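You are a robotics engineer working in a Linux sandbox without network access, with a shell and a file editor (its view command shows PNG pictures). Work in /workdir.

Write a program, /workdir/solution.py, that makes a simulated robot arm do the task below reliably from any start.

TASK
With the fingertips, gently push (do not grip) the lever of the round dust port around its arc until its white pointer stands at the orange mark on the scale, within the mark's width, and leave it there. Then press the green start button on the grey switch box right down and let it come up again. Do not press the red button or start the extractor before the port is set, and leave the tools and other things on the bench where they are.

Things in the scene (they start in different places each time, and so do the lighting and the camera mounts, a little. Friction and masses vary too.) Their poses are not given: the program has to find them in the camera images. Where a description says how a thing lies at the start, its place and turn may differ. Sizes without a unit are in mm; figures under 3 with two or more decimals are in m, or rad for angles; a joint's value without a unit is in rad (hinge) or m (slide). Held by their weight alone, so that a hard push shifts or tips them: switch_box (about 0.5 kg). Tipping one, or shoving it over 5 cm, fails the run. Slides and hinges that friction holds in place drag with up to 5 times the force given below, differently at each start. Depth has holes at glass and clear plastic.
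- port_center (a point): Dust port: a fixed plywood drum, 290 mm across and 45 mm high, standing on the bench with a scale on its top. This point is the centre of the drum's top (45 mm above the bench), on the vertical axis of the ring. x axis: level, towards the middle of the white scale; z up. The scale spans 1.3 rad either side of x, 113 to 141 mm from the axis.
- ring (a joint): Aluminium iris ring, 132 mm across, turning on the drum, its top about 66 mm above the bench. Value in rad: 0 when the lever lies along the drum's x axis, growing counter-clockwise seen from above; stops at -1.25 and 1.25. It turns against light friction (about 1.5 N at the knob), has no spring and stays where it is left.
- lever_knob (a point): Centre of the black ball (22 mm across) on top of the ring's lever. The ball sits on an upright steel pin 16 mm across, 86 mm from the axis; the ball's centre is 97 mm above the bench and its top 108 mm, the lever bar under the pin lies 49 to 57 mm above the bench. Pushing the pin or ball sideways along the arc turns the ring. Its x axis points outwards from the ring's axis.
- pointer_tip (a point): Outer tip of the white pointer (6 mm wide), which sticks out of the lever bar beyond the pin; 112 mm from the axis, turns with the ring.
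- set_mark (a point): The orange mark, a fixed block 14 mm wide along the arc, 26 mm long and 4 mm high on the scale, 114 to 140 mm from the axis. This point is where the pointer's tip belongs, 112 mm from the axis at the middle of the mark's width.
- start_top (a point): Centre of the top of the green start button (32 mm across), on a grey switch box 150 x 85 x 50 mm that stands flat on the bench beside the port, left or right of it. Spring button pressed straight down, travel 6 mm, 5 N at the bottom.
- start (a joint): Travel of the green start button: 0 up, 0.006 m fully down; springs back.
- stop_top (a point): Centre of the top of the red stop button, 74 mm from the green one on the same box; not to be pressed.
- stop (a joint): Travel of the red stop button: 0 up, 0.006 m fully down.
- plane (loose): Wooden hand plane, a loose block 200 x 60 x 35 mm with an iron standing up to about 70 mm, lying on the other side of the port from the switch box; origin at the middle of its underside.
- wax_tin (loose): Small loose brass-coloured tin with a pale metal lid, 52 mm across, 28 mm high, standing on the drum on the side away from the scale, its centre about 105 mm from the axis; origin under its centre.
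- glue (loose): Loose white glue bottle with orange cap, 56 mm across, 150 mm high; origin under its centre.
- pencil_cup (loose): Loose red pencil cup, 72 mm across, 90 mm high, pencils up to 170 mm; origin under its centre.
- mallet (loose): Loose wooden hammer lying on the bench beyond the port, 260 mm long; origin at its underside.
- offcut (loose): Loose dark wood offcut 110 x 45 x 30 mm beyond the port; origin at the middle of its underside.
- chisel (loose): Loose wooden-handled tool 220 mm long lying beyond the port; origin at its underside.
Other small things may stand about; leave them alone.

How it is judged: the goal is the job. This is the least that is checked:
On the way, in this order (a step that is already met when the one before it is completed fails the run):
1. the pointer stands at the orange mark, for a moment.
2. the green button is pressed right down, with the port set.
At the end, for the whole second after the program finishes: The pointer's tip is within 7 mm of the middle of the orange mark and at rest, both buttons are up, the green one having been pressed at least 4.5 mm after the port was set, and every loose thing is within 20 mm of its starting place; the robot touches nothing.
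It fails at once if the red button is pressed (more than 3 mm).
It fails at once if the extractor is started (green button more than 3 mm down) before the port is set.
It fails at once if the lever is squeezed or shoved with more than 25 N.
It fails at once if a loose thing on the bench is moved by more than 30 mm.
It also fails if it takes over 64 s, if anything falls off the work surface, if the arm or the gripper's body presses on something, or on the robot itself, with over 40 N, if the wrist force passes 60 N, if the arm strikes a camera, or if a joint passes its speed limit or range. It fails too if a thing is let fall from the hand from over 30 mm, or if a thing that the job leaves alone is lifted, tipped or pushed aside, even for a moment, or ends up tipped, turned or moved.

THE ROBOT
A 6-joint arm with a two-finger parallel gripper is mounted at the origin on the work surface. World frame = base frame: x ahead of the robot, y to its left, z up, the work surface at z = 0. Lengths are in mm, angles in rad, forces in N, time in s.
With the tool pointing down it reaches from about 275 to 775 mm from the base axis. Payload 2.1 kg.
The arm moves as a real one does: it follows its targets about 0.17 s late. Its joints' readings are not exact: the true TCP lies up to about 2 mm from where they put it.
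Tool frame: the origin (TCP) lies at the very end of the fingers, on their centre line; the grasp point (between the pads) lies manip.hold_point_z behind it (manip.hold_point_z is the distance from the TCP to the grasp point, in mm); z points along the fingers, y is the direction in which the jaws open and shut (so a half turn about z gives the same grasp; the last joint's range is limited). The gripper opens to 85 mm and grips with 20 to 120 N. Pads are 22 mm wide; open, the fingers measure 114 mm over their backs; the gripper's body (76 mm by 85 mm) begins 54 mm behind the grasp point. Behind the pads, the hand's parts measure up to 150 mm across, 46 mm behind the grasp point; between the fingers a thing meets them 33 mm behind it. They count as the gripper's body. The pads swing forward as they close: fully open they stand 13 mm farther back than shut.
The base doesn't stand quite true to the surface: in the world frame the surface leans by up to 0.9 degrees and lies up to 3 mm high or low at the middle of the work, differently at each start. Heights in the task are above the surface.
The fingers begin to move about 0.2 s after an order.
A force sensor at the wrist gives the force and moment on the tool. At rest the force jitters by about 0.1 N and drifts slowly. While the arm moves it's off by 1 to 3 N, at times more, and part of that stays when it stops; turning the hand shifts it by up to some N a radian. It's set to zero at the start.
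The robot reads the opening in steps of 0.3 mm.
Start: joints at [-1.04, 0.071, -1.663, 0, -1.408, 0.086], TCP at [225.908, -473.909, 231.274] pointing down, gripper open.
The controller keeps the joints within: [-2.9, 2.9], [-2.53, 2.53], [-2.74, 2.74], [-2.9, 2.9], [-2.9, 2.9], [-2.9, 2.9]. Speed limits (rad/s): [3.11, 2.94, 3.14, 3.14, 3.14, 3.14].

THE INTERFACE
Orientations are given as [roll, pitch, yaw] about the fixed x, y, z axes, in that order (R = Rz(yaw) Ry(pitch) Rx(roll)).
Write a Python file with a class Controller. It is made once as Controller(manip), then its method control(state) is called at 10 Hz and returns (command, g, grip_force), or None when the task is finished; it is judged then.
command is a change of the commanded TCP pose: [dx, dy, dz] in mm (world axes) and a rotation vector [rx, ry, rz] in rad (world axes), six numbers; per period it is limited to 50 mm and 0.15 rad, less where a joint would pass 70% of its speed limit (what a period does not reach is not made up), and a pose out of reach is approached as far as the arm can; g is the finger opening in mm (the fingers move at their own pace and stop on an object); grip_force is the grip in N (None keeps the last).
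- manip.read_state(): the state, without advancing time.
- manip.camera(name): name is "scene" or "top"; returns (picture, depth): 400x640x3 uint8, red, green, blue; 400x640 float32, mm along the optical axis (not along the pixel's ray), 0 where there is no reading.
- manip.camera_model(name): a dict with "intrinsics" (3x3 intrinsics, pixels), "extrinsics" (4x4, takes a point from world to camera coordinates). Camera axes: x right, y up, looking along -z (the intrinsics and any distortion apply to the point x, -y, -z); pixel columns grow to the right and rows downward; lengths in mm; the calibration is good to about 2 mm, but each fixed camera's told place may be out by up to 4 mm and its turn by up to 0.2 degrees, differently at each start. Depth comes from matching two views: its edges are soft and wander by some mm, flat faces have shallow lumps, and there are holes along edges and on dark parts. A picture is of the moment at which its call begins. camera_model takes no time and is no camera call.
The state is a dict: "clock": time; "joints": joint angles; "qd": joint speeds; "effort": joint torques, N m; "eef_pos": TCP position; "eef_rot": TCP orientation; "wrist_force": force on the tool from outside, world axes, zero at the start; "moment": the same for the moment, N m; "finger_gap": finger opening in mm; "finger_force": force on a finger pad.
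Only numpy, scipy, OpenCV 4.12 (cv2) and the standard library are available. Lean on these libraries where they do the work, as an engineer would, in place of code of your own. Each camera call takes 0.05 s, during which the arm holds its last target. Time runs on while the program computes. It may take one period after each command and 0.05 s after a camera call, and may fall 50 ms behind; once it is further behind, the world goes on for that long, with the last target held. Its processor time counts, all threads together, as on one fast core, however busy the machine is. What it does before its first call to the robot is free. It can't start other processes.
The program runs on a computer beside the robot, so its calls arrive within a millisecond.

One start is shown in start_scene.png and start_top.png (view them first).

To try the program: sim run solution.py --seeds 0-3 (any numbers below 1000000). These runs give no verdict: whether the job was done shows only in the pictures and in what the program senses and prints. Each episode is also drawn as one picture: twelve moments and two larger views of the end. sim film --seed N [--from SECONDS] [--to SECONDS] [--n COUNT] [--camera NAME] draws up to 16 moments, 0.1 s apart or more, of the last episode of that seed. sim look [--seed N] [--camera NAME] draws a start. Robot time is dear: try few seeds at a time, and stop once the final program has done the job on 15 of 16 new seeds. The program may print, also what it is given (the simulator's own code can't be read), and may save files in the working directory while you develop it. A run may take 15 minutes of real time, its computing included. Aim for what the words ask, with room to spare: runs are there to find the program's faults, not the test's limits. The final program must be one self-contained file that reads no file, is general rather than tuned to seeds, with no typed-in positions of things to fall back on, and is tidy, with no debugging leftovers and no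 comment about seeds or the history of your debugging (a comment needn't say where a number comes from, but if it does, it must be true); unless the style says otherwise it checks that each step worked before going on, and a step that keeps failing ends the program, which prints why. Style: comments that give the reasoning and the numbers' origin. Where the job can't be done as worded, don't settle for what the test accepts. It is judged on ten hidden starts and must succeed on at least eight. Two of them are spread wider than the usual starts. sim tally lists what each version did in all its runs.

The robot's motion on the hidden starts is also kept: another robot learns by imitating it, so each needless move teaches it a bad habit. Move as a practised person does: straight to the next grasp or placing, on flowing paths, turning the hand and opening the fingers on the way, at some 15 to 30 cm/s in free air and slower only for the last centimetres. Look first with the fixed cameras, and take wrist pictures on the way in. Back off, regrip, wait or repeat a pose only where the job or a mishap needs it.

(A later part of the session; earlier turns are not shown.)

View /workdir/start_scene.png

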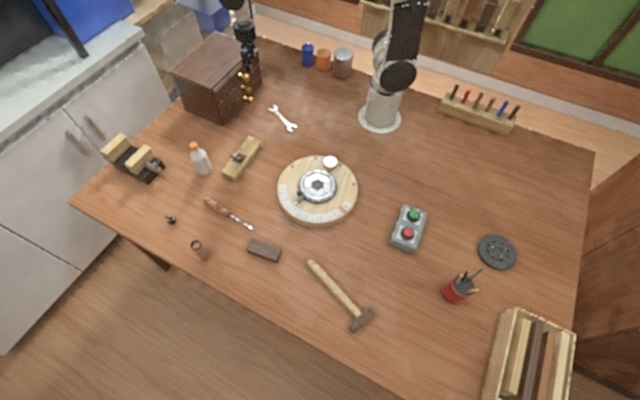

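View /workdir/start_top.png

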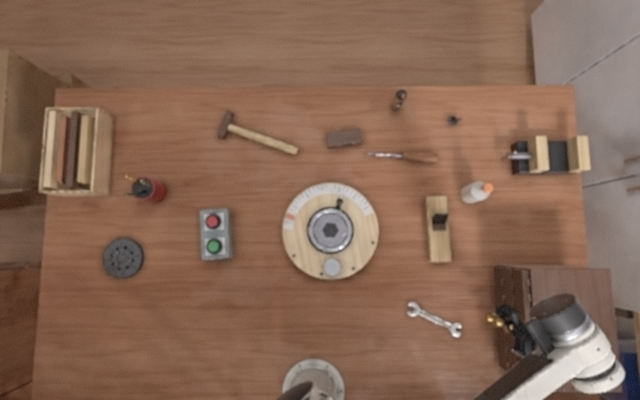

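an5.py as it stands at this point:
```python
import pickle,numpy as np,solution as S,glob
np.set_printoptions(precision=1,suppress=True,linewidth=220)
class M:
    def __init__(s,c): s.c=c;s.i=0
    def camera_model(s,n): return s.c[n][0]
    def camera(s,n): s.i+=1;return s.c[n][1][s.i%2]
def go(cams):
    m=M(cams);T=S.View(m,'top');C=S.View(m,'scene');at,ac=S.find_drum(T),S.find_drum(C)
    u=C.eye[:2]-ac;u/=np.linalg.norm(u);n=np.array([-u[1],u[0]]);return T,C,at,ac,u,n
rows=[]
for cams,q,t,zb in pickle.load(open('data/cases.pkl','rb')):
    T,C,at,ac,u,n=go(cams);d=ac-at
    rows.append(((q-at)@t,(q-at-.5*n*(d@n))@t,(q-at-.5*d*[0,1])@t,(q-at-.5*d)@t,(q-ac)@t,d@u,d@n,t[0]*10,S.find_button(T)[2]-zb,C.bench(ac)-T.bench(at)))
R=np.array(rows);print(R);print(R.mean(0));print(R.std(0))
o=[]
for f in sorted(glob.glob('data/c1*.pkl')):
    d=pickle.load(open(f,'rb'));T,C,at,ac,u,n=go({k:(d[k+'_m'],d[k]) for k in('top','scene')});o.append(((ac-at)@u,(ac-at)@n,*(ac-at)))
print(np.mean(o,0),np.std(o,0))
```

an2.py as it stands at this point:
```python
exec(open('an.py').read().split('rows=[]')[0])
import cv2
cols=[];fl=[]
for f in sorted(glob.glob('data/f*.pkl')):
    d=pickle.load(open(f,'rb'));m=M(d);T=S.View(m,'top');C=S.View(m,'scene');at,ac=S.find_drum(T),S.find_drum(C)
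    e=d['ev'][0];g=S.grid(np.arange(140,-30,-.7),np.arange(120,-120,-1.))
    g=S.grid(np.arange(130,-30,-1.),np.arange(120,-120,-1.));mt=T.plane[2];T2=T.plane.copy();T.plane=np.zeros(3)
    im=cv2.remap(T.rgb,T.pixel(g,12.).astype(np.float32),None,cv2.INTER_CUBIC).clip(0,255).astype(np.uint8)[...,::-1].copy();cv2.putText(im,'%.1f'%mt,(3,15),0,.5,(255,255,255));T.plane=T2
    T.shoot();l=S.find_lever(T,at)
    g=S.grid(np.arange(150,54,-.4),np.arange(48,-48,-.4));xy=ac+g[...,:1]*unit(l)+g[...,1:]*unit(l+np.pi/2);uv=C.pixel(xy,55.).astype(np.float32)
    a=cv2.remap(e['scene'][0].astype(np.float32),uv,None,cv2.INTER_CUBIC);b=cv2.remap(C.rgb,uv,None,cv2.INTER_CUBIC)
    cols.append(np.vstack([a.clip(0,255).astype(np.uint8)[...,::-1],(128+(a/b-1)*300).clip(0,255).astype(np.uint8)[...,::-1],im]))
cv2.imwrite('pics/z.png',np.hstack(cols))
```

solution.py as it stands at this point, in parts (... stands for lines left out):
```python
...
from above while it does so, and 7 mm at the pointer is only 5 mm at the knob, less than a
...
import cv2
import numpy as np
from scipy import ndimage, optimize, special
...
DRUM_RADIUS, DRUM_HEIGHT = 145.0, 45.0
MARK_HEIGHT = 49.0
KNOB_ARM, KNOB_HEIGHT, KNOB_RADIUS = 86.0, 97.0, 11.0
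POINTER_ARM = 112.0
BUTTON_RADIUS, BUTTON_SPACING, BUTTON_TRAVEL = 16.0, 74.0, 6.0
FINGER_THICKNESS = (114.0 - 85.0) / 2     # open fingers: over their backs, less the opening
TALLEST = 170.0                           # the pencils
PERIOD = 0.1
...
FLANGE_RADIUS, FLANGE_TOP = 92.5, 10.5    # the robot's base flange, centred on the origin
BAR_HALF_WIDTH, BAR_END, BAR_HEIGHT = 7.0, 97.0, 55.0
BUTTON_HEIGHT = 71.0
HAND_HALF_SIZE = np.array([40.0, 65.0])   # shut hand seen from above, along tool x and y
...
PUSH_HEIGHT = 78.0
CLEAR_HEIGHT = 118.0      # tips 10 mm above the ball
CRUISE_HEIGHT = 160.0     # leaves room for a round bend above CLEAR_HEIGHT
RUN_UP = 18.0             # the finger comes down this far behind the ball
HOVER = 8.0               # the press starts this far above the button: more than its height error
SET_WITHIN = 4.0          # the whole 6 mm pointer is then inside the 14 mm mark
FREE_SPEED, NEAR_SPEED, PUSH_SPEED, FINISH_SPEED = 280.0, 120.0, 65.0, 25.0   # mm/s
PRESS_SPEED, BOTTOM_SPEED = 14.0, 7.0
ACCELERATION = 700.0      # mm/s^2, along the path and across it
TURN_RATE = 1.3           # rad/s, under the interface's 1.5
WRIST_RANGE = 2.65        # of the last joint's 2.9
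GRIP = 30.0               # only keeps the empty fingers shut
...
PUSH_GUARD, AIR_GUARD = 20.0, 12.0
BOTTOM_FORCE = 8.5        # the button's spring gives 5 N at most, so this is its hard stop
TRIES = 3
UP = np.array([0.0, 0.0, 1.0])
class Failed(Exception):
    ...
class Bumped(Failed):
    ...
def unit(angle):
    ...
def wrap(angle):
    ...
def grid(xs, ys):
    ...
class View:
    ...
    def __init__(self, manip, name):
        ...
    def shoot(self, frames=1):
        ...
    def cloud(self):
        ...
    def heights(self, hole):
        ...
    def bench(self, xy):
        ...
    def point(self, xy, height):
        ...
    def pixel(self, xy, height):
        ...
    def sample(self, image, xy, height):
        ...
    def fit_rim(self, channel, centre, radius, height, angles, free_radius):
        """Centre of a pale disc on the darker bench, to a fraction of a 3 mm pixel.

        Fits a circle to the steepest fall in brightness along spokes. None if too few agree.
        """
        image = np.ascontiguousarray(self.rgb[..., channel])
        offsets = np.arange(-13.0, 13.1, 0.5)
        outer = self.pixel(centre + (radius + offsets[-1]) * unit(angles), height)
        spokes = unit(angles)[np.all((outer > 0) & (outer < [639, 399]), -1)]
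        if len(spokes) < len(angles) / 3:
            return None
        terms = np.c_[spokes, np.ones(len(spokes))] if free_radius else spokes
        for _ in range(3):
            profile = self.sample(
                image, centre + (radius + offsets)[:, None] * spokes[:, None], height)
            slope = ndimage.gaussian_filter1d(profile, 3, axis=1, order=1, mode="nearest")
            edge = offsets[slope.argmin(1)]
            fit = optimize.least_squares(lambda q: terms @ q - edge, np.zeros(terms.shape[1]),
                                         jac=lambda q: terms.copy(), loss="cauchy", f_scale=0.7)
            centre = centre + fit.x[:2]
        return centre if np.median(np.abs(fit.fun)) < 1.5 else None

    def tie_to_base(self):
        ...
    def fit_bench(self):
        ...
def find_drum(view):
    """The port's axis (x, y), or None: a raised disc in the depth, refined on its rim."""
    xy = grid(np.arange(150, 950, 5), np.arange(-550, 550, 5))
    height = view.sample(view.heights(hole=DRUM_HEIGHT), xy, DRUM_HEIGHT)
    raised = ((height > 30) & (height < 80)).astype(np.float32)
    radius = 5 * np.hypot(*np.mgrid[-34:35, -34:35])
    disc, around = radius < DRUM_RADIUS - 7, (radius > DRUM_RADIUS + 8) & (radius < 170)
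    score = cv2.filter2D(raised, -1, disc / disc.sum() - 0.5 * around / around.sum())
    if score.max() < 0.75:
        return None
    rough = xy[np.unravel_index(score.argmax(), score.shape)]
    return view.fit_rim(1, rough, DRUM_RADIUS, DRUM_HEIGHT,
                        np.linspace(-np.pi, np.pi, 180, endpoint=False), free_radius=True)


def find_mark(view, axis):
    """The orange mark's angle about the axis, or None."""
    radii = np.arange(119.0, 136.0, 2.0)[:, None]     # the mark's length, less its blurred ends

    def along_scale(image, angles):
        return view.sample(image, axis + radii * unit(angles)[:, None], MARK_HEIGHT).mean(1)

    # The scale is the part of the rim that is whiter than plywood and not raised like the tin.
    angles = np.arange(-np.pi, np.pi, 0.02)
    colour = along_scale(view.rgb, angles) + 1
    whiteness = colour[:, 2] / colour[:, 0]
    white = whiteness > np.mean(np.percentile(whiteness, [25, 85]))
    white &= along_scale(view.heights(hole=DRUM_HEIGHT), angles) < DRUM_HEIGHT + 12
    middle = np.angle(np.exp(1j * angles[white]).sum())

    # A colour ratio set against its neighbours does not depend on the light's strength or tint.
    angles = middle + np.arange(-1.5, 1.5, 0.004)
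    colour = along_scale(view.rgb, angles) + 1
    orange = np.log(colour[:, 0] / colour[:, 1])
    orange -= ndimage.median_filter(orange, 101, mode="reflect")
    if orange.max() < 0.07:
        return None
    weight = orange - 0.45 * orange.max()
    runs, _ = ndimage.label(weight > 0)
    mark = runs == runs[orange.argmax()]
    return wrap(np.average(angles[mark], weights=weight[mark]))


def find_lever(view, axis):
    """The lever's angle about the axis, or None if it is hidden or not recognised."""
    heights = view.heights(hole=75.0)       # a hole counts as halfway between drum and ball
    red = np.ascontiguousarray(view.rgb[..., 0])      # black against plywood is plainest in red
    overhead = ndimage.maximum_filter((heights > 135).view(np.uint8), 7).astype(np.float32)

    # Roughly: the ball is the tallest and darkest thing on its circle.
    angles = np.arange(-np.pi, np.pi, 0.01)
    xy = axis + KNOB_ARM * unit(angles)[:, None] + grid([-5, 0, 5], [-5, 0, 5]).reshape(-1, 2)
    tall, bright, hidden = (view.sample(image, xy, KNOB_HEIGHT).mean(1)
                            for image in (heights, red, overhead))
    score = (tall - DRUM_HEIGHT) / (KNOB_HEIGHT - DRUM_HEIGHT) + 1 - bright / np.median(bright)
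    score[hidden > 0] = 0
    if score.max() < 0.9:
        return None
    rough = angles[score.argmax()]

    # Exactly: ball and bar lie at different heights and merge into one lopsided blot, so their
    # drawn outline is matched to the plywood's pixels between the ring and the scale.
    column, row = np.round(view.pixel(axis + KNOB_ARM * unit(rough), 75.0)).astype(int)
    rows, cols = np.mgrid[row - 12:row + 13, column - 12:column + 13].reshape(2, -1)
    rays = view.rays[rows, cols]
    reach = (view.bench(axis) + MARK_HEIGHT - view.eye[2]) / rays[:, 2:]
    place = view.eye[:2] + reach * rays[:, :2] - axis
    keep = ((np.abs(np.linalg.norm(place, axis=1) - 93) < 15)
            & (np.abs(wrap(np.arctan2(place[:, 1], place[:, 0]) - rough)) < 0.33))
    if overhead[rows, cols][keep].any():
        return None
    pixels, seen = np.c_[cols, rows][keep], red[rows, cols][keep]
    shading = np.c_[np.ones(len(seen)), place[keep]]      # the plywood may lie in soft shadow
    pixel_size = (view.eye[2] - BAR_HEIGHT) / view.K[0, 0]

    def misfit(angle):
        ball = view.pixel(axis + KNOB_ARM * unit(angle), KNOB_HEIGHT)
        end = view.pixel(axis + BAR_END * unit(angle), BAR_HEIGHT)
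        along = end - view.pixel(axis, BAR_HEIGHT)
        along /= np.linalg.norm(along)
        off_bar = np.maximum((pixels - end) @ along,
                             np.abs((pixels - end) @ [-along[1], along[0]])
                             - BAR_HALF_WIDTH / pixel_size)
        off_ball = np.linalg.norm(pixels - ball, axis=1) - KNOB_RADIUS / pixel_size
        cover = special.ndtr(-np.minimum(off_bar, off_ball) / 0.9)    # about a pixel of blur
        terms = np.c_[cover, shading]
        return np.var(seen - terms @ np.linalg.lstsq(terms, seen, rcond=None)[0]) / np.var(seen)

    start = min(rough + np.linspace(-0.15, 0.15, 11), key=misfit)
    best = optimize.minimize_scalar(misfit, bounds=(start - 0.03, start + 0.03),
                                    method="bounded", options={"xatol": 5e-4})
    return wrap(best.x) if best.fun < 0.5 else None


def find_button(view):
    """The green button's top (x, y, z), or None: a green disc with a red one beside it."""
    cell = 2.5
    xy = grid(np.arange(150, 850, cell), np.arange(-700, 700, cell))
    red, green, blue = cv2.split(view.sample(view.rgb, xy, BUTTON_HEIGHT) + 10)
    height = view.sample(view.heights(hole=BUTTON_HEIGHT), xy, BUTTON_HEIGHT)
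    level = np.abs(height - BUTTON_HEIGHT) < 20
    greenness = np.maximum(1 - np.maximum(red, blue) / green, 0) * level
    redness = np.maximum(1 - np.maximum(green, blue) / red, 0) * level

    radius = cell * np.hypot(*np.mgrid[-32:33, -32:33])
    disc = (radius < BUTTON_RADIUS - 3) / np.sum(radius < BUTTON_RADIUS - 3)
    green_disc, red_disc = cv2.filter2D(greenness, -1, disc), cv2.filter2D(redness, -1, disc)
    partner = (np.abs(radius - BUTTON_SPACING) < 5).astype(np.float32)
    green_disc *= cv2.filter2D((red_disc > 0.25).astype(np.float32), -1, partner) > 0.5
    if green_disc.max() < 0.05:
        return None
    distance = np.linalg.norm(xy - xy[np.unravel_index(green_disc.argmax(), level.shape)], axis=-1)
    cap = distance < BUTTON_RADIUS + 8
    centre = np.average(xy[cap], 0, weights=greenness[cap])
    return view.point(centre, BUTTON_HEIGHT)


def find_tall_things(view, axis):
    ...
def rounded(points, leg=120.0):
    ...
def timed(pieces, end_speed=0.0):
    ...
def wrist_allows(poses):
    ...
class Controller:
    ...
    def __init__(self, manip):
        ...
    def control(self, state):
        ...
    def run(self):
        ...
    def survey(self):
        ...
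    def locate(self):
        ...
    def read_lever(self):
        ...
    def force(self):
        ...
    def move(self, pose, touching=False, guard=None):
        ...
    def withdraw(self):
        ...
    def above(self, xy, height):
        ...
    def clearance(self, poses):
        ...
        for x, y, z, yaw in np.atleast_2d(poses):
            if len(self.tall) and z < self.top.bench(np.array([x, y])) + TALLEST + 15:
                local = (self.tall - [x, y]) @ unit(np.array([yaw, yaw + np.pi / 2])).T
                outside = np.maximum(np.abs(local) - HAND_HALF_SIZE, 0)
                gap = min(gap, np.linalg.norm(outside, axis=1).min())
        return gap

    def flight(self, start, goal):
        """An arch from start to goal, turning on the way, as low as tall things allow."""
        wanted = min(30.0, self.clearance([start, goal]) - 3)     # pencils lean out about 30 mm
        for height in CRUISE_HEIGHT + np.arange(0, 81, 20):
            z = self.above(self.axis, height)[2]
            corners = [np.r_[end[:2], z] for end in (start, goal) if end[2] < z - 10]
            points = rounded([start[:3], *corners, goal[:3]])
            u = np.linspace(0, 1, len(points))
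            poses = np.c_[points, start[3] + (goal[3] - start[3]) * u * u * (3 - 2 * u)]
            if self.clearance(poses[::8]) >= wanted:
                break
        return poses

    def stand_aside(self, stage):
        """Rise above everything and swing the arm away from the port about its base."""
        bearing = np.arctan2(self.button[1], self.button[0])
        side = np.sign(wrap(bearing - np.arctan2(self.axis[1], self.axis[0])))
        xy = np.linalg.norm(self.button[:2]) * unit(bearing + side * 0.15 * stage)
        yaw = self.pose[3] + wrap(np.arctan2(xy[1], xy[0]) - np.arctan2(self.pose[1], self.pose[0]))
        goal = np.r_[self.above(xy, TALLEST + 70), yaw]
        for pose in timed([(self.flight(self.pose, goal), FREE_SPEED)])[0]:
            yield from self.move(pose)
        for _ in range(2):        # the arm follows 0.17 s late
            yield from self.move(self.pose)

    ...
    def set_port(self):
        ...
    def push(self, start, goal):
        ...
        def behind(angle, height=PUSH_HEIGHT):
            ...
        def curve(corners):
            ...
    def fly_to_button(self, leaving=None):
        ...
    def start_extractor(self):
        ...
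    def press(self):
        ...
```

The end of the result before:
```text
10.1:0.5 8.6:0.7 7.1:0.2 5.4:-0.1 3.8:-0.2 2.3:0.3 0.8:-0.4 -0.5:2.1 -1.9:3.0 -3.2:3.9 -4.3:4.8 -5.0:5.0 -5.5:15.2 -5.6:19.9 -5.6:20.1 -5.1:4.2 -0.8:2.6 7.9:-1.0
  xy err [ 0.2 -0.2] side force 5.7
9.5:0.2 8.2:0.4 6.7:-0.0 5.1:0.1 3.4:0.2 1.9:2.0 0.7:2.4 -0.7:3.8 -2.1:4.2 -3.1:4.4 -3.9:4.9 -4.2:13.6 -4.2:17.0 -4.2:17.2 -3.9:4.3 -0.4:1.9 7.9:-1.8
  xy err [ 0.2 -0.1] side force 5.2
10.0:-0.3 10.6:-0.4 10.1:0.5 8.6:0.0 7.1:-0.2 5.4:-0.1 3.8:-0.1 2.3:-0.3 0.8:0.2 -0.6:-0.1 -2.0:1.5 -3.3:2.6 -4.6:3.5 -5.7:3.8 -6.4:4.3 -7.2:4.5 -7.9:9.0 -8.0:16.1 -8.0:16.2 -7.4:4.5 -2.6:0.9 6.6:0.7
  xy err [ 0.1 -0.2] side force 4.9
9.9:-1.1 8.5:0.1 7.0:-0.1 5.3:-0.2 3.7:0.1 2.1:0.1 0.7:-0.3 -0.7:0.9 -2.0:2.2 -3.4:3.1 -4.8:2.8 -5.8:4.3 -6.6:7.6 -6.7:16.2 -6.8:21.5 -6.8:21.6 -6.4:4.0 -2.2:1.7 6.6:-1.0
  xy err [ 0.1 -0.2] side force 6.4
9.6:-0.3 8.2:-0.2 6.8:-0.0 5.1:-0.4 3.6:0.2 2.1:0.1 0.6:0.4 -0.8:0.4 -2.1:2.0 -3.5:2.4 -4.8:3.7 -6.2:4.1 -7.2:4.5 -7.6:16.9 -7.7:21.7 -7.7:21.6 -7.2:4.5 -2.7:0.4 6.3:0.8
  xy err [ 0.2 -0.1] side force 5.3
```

```bash
cd /workdir; cat > mg.py <<'E'
import pickle,glob,numpy as np,re,types
src=open('solution.py').read()
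for a,b in (("    if score.max() < 0.75:","drum=score.max()"),("    if orange.max() < 0.07:","orange=orange.max(),mid=middle,rel=wrap(angles[orange.argmax()]-middle)"),("    if score.max() < 0.9:","knob=score.max(),second=score[abs(wrap(angles-angles[score.argmax()]))>.3].max()"),("    return wrap(best.x) if","misfit=best.fun"),("    if green_disc.max() < 0.05:","green=green_disc.max(),red=red_disc[np.abs(np.linalg.norm(xy-xy[np.unravel_index(green_disc.argmax(),level.shape)],axis=-1)-74)<5].max()")):
    assert a in src;src=src.replace(a,"    L.update(%s)\n"%b+a)
src=src.replace("        return centre if np.median","        L['rim%d%s'%(channel,self.name)]=np.median(np.abs(fit.fun))\n        return centre if np.median")
G={'L':{}};exec(src,G)
class M:
    def __init__(s,c): s.c=c;s.i=0
    def camera_model(s,n): return s.c[n][0]
    def camera(s,n): s.i+=1;return s.c[n][1][s.i%2]
C=[]
for f in glob.glob('data/c1*.pkl'):
    d=pickle.load(open(f,'rb'));C.append({k:(d[k+'_m'],d[k]) for k in('top','scene')})
for f in glob.glob('data/f*.pkl'):
    d=pickle.load(open(f,'rb'));C.append({n:(d['M'][n],[p for k,p in d['pics'] if k==n]) for n in('top','scene')})
A=[]
for c in C:
    k=G['Controller'](M(c));k.survey();A.append(dict(G['L']))
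for key in A[0]: v=[a[key] for a in A];print(key,np.round([min(v),np.median(v),max(v)],2))
v=G['View'](M(C[0]),'scene');P=v.cloud();k=(P[...,1]<-540)&(P[...,1]>-800)&(P[...,0]>100)&(P[...,0]<400)&(P[...,2]>100)&(P[...,2]<300)
print(np.percentile(P[k],[2,50,90,98],axis=0))
E
python3 mg.py; sed -n 1,60p solution.py
```

```text
rim2top [0.02 0.43 0.49]
drum [0.99 0.99 1.  ]
rim1top [0.07 0.36 0.49]
orange [0.18 0.21 0.25]
mid [-1.08 -0.15  0.61]
rel [0.05 0.45 1.09]
knob [1.33 1.48 1.59]
second [0.37 0.52 0.65]
misfit [0.03 0.06 0.17]
green [0.18 0.22 0.25]
red [0.39 0.43 0.48]
rim2scene [0.49 0.59 1.31]
rim1scene [0.34 0.62 0.97]
[[ 109.87324307 -758.13884094  105.49884504]
 [ 288.23087246 -630.63898254  203.24278302]
 [ 369.45742276 -549.76548401  207.99727521]
 [ 372.82629483 -545.94615051  210.42023908]]
"""Push the dust port's lever to the orange mark, then press the green start button.

The hand points down with its fingers shut throughout. It comes down behind the knob and
pushes it round with the flat back of a fingertip, turning with the lever. It hides the knob
from above while it does so, and 7 mm at the pointer is only 5 mm at the knob, less than a
camera's told pose may be out. So both cameras are first tied to the robot by the one part of
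it that never moves, its base flange. The lever is read again from above the button, and the
button is pressed only if the pointer stands at the mark.

Lengths are in mm, angles in rad. A "height" is above the bench, a pose is (x, y, z, yaw).
"""
import cv2
import numpy as np
from scipy import ndimage, optimize, special

# Sizes given with the task.
DRUM_RADIUS, DRUM_HEIGHT = 145.0, 45.0
MARK_HEIGHT = 49.0
KNOB_ARM, KNOB_HEIGHT, KNOB_RADIUS = 86.0, 97.0, 11.0
POINTER_ARM = 112.0
BUTTON_RADIUS, BUTTON_SPACING, BUTTON_TRAVEL = 16.0, 74.0, 6.0
FINGER_THICKNESS = (114.0 - 85.0) / 2     # open fingers: over their backs, less the opening
TALLEST = 170.0                           # the pencils
PERIOD = 0.1

# Sizes measured in the cameras' pictures.
FLANGE_RADIUS, FLANGE_TOP = 92.5, 10.5    # the robot's base flange, centred on the origin
BAR_HALF_WIDTH, BAR_END, BAR_HEIGHT = 7.0, 97.0, 55.0
BUTTON_HEIGHT = 71.0
HAND_HALF_SIZE = np.array([40.0, 65.0])   # shut hand seen from above, along tool x and y

# Measured by touch, the finger's back tapers over its last 13 mm and is flat above that. At
# this height the ball meets the flat and the tips stay 21 mm above the lever bar.
PUSH_HEIGHT = 78.0
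CLEAR_HEIGHT = 118.0      # tips 10 mm above the ball
CRUISE_HEIGHT = 160.0     # leaves room for a round bend above CLEAR_HEIGHT
RUN_UP = 18.0             # the finger comes down this far behind the ball
HOVER = 8.0               # the press starts this far above the button: more than its height error
SET_WITHIN = 4.0          # the whole 6 mm pointer is then inside the 14 mm mark

FREE_SPEED, NEAR_SPEED, PUSH_SPEED, FINISH_SPEED = 280.0, 120.0, 65.0, 25.0   # mm/s
PRESS_SPEED, BOTTOM_SPEED = 14.0, 7.0
ACCELERATION = 700.0      # mm/s^2, along the path and across it
TURN_RATE = 1.3           # rad/s, under the interface's 1.5
WRIST_RANGE = 2.65        # of the last joint's 2.9
GRIP = 30.0               # only keeps the empty fingers shut

# The ring drags with up to 7.5 N and the pad's friction adds as much again sideways; 25 N on
# the lever is forbidden. In free air the sensor is off by about 3 N.
PUSH_GUARD, AIR_GUARD = 20.0, 12.0
BOTTOM_FORCE = 8.5        # the button's spring gives 5 N at most, so this is its hard stop
TRIES = 3

UP = np.array([0.0, 0.0, 1.0])


class Failed(Exception):
    """The job cannot go on; the text says why."""
```

```bash
cd /workdir; python3 - <<'E'
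s=open('solution.py').read()
s=s.replace("def flight(self, start, goal):","def flight(self, start, goal, lowest=CRUISE_HEIGHT):")
s=s.replace("for height in CRUISE_HEIGHT + np.arange(0, 81, 20):","for height in lowest + np.arange(0, 81, 20):")
s=s.replace("goal = np.r_[self.above(xy, TALLEST + 70), yaw]\n        for pose in timed([(self.flight(self.pose, goal), FREE_SPEED)])[0]:","goal = np.r_[self.above(xy, ASIDE_HEIGHT), yaw]\n        for pose in timed([(self.flight(self.pose, goal, ASIDE_HEIGHT), FREE_SPEED)])[0]:")
s=s.replace("RUN_UP = 18.0 ","ASIDE_HEIGHT = 240.0      # above even the cabinet, 210 mm high in the depth pictures\nRUN_UP = 18.0 ")
s=s.replace("# pencils lean out about 30 mm","# room for leaning pencils")
s=s.replace("# Sizes measured in the cameras' pictures.","# Sizes estimated from the cameras' pictures and depth.")
open('solution.py','w').write(s)
E
awk 'length>101' solution.py; sim run solution.py --seeds 5000-5007 | grep -v -e printed -e drawn
```

```text
seed 5000: ran (10.9 s, 0.05 s of it while the program computed)
  peaks (forces smoothed over 0.04 s; joint_speed as a share of its limit): {'wrist_N': 19.13, 'joint_speed': 0.21}
    The pointer stands -0.9 mm from the middle of the mark.
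    Done: the port is set and the extractor started.
seed 5001: ran (12.1 s, 0.05 s of it while the program computed)
  peaks (forces smoothed over 0.04 s; joint_speed as a share of its limit): {'wrist_N': 13.34, 'joint_speed': 0.2}
    The pointer stands +0.5 mm from the middle of the mark.
    Done: the port is set and the extractor started.
seed 5002: ran (12.4 s, 0.05 s of it while the program computed)
  peaks (forces smoothed over 0.04 s; joint_speed as a share of its limit): {'wrist_N': 13.57, 'joint_speed': 0.33}
    The pointer stands -1.1 mm from the middle of the mark.
    Done: the port is set and the extractor started.
seed 5003: ran (12.0 s, 0.05 s of it while the program computed)
  peaks (forces smoothed over 0.04 s; joint_speed as a share of its limit): {'wrist_N': 23.15, 'joint_speed': 0.21}
    The pointer stands +1.4 mm from the middle of the mark.
    Done: the port is set and the extractor started.
seed 5004: ran (11.65 s)
  peaks (forces smoothed over 0.04 s; joint_speed as a share of its limit): {'wrist_N': 19.46, 'joint_speed': 0.21}
    The pointer stands +0.3 mm from the middle of the mark.
    Done: the port is set and the extractor started.
seed 5005: ran (10.25 s)
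  peaks (forces smoothed over 0.04 s; joint_speed as a share of its limit): {'wrist_N': 17.63, 'joint_speed': 0.19}
    The pointer stands +0.5 mm from the middle of the mark.
    Done: the port is set and the extractor started.
seed 5006: ran (11.05 s)
  peaks (forces smoothed over 0.04 s; joint_speed as a share of its limit): {'wrist_N': 20.94, 'joint_speed': 0.21}
    The pointer stands -3.0 mm from the middle of the mark.
    Done: the port is set and the extractor started.
seed 5007: ran (12.15 s)
  peaks (forces smoothed over 0.04 s; joint_speed as a share of its limit): {'wrist_N': 13.16, 'joint_speed': 0.2}
    The pointer stands -3.4 mm from the middle of the mark.
    Done: the port is set and the extractor started.
8 run
```

```bash
cd /workdir; sim run solution.py --seeds 5008-5015 | grep -v -e printed -e drawn; python3 - <<'E'
import cv2,glob,numpy as np
fs=[glob.glob('pics/film_*_%d.png'%s)[-1] for s in range(5000,5016)]
a=[cv2.imread(f)[675:][130:340,60:540] for f in fs]
cv2.imwrite('pics/all.png',np.vstack([np.hstack(a[i:i+4]) for i in range(0,16,4)]))
# start and end of the scene view, to show anything that moved
b=[]
for f in fs:
    im=cv2.imread(f);s,e=im[:225,:300],im[450:675,900:1200]
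    b.append(cv2.resize(np.clip(cv2.absdiff(s,e).astype(int)*4+s//4,0,255).astype(np.uint8),(480,360)))
cv2.imwrite('pics/z.png',np.vstack([np.hstack(b[i:i+4]) for i in range(0,16,4)]))
E
sim tally
```

View /workdir/pics/all.png

View /workdir/pics/z.png

```text
seed 5008: ran (11.45 s)
  peaks (forces smoothed over 0.04 s; joint_speed as a share of its limit): {'wrist_N': 16.92, 'joint_speed': 0.2}
    The pointer stands -0.1 mm from the middle of the mark.
    Done: the port is set and the extractor started.
seed 5009: ran (11.55 s)
  peaks (forces smoothed over 0.04 s; joint_speed as a share of its limit): {'wrist_N': 15.17, 'joint_speed': 0.21}
    The pointer stands -1.6 mm from the middle of the mark.
    Done: the port is set and the extractor started.
seed 5010: ran (11.21 s, 0.06 s of it while the program computed)
  peaks (forces smoothed over 0.04 s; joint_speed as a share of its limit): {'wrist_N': 17.33, 'joint_speed': 0.36}
    The pointer stands +1.7 mm from the middle of the mark.
    Done: the port is set and the extractor started.
seed 5011: ran (11.42 s, 0.07 s of it while the program computed)
  peaks (forces smoothed over 0.04 s; joint_speed as a share of its limit): {'wrist_N': 15.59, 'joint_speed': 0.26}
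    The pointer stands +0.1 mm from the middle of the mark.
    Done: the port is set and the extractor started.
seed 5012: ran (10.95 s)
  peaks (forces smoothed over 0.04 s; joint_speed as a share of its limit): {'wrist_N': 17.42, 'joint_speed': 0.2}
    The pointer stands +2.4 mm from the middle of the mark.
    Done: the port is set and the extractor started.
seed 5013: ran (11.55 s)
  peaks (forces smoothed over 0.04 s; joint_speed as a share of its limit): {'wrist_N': 16.23, 'joint_speed': 0.36}
    The pointer stands +0.3 mm from the middle of the mark.
    Done: the port is set and the extractor started.
seed 5014: ran (10.85 s)
  peaks (forces smoothed over 0.04 s; joint_speed as a share of its limit): {'wrist_N': 16.57, 'joint_speed': 0.2}
    The pointer stands -0.4 mm from the middle of the mark.
    Done: the port is set and the extractor started.
seed 5015: ran (11.75 s)
  peaks (forces smoothed over 0.04 s; joint_speed as a share of its limit): {'wrist_N': 21.34, 'joint_speed': 0.24}
    The pointer stands +1.8 mm from the middle of the mark.
    Done: the port is set and the extractor started.
8 run
version 1, cap.py: 4 runs, on seeds 0-3; peak wrist force 0 N, highest fall 0 mm, largest shift of a thing to be left alone 0 mm
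version 2, cap.py: 8 runs, on seeds 4-11; peak wrist force 0 N, highest fall 0 mm, largest shift of a thing to be left alone 0 mm
version 3, exp.py: 3 runs, on seeds 0-2; peak wrist force 24 N, highest fall 0 mm, largest shift of a thing to be left alone 0 mm
version 4, exp2.py: 1 runs, on seeds 0; peak wrist force 7 N, highest fall 0 mm, largest shift of a thing to be left alone 0 mm
version 5, dev.py: 4 runs, on seeds 0-3; peak wrist force 22 N, highest fall 0 mm, largest shift of a thing to be left alone 0 mm
version 6, dev.py: 8 runs, on seeds 200-207; peak wrist force 21 N, highest fall 0 mm, largest shift of a thing to be left alone 0 mm
version 7, dev2.py: 1 runs, on seeds 114; peak wrist force 15 N, highest fall 0 mm, largest shift of a thing to be left alone 0 mm
version 8, dev.py: 2 runs, on seeds 101-102; peak wrist force 23 N, highest fall 0 mm, largest shift of a thing to be left alone 0 mm
version 9, solution.py as it stands: 16 runs, on seeds 5000-5015; peak wrist force 23 N, highest fall 0 mm, largest shift of a thing to be left alone 0 mm
```

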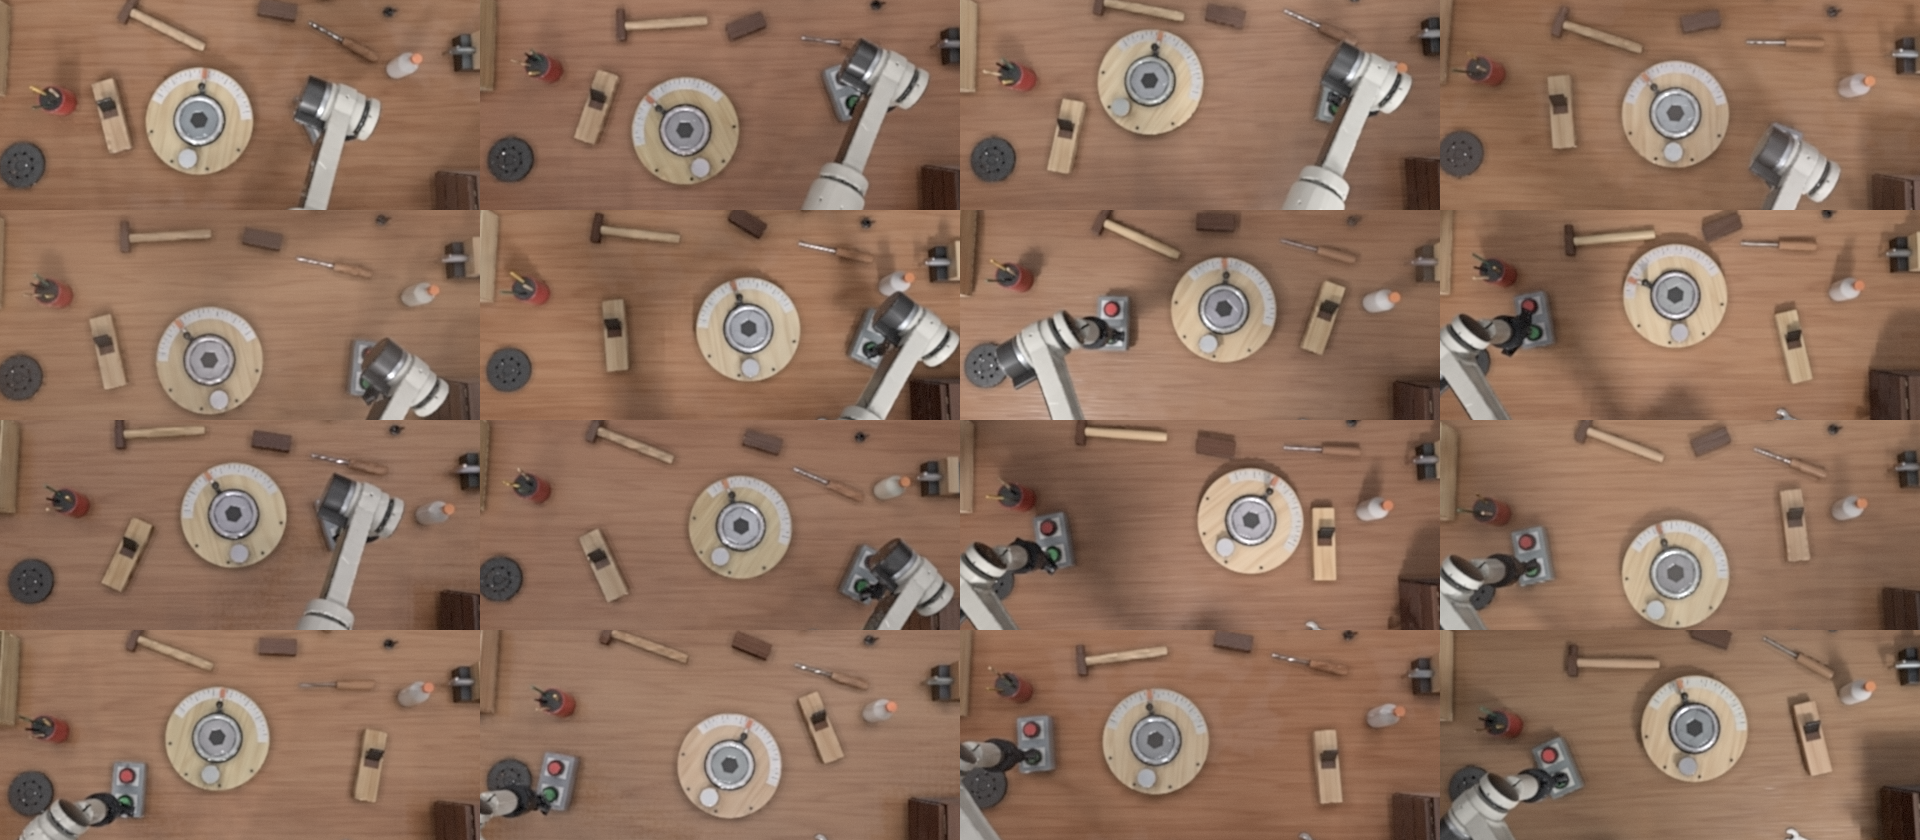

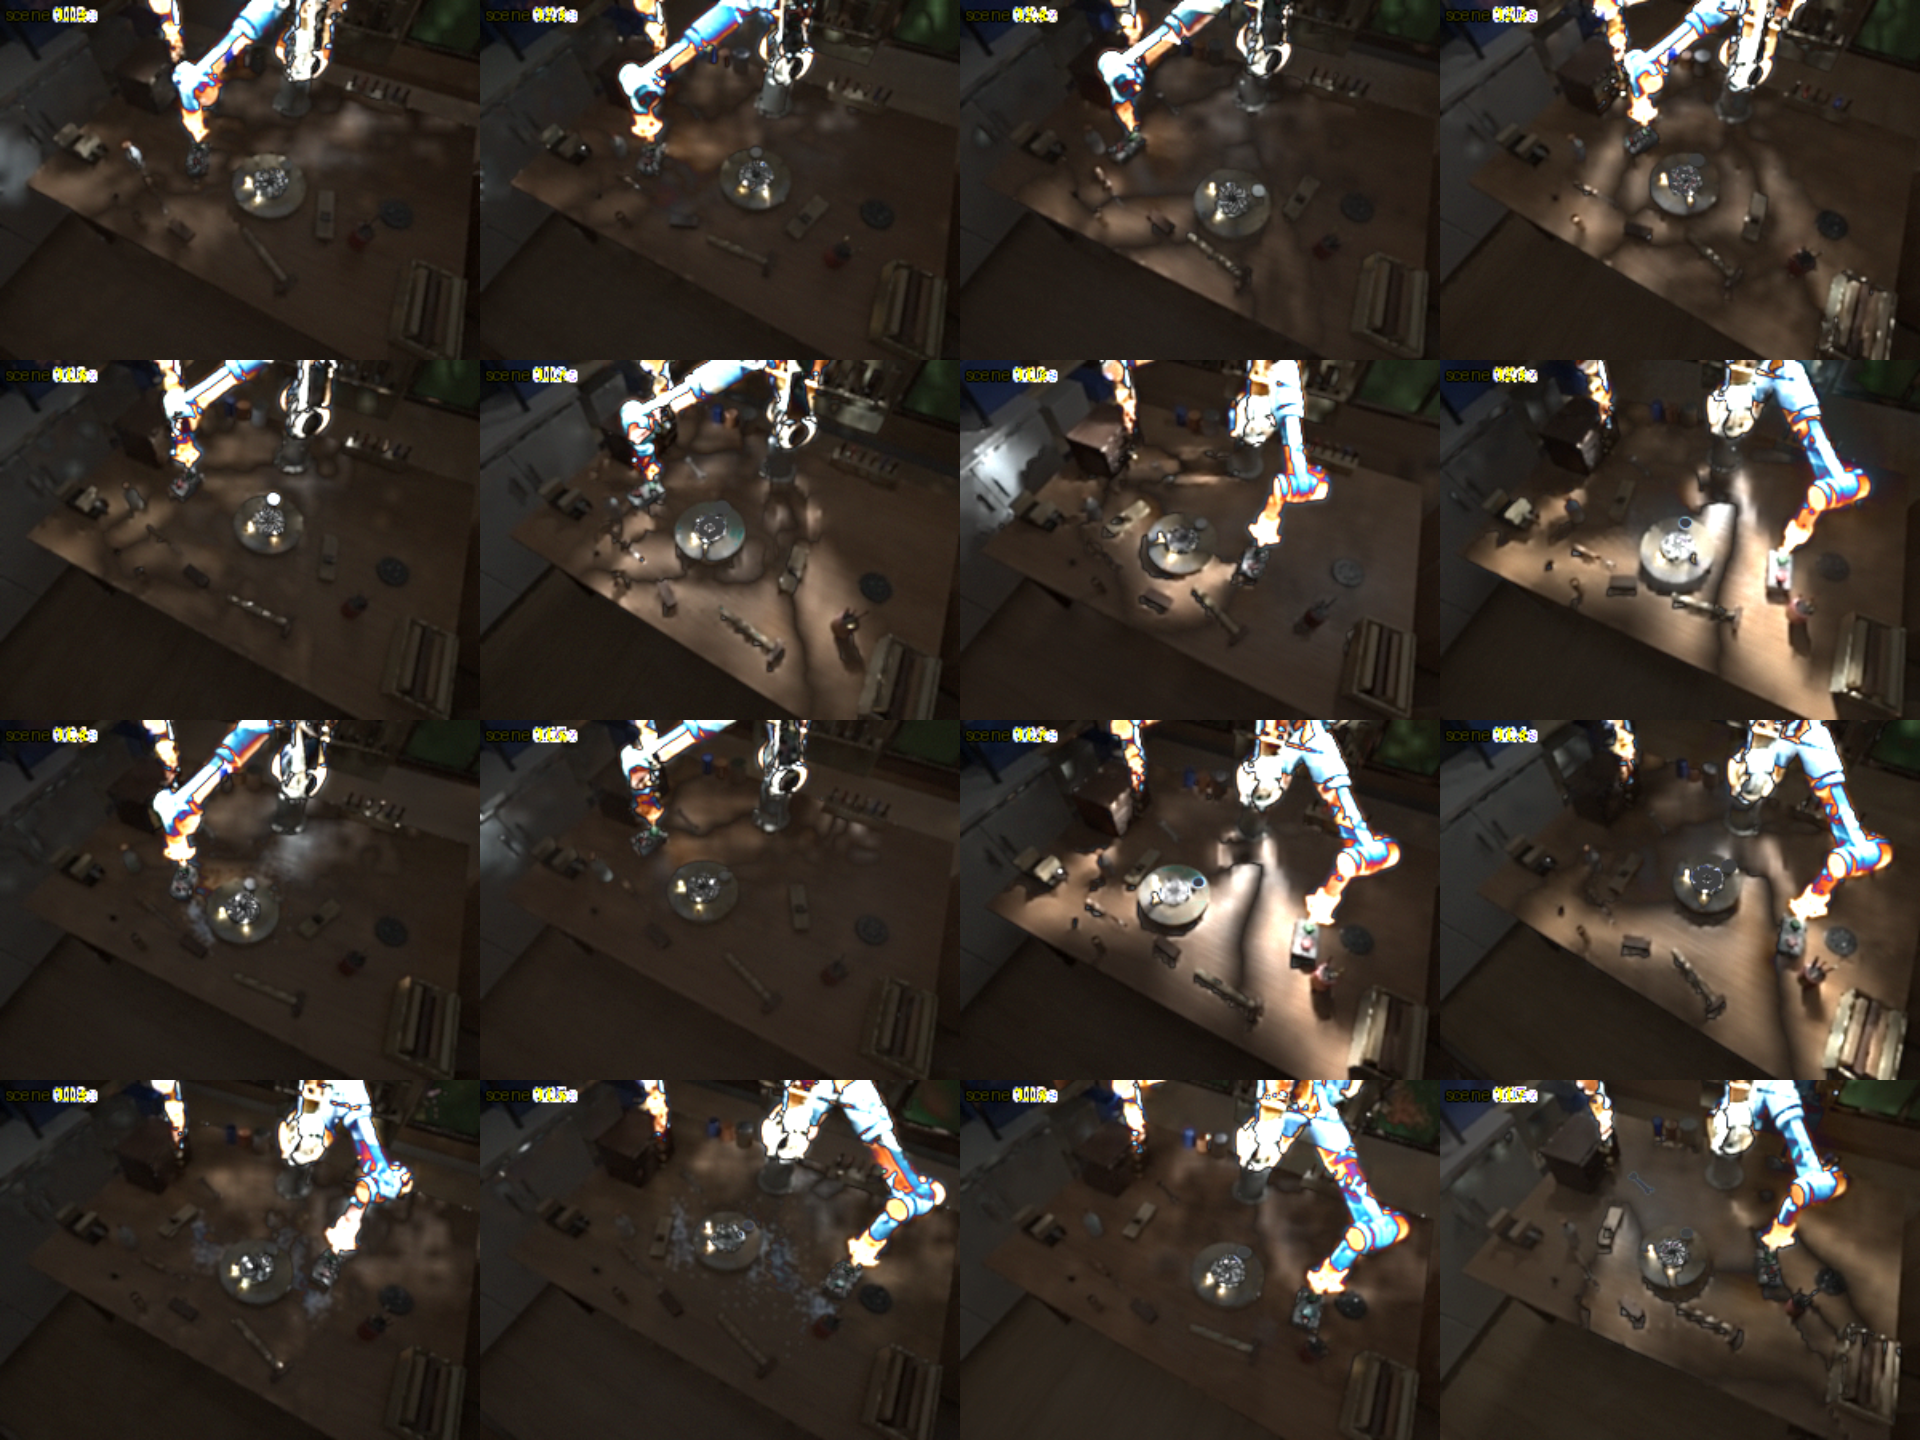

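```bash
cd /workdir; python3 - <<'E'
import cv2,glob,numpy as np
o=[]
for s,(x,y),(u,v) in((5007,(262,203),None or (0,0)),(5006,(325,195),(0,0))):
    im=cv2.imread(glob.glob('pics/film_*_%d.png'%s)[-1])[675:]
    o.append(cv2.resize(im[y-45:y+45,x-45:x+45],None,fx=8,fy=8,interpolation=cv2.INTER_CUBIC))
cv2.imwrite('pics/z.png',np.hstack(o))
E
mkdir -p dev; mv cap.py view.py v[2-6].py per.py t.py t2.py exp*.py off.py tail.py dev.py dev2.py inj.py an*.py mg.py data dev/; rm -rf __pycache__; ls; sim tally | tail -1
```

View /workdir/pics/z.png

```text
dev
pics
solution.py
start_scene.png
start_top.png
version 9, solution.py as it stands: 16 runs, on seeds 5000-5015; peak wrist force 23 N, highest fall 0 mm, largest shift of a thing to be left alone 0 mm
```

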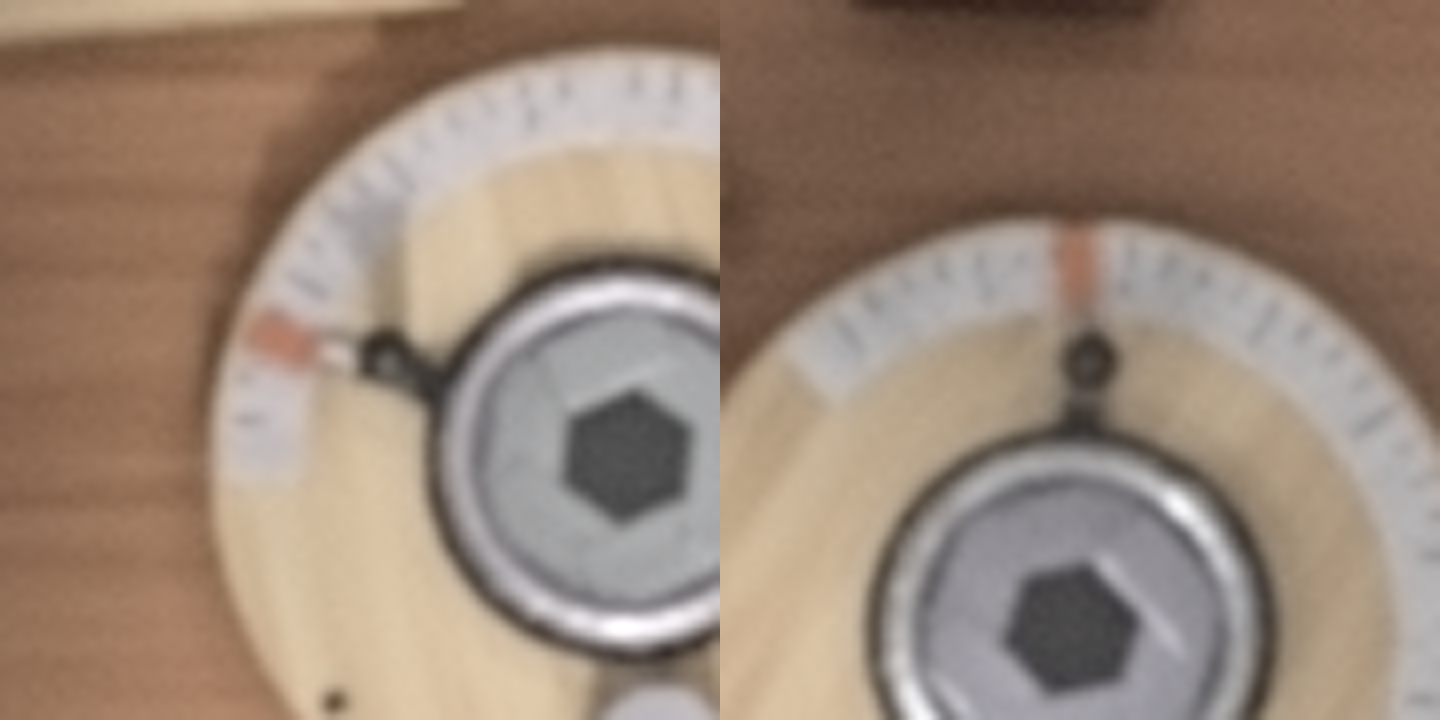

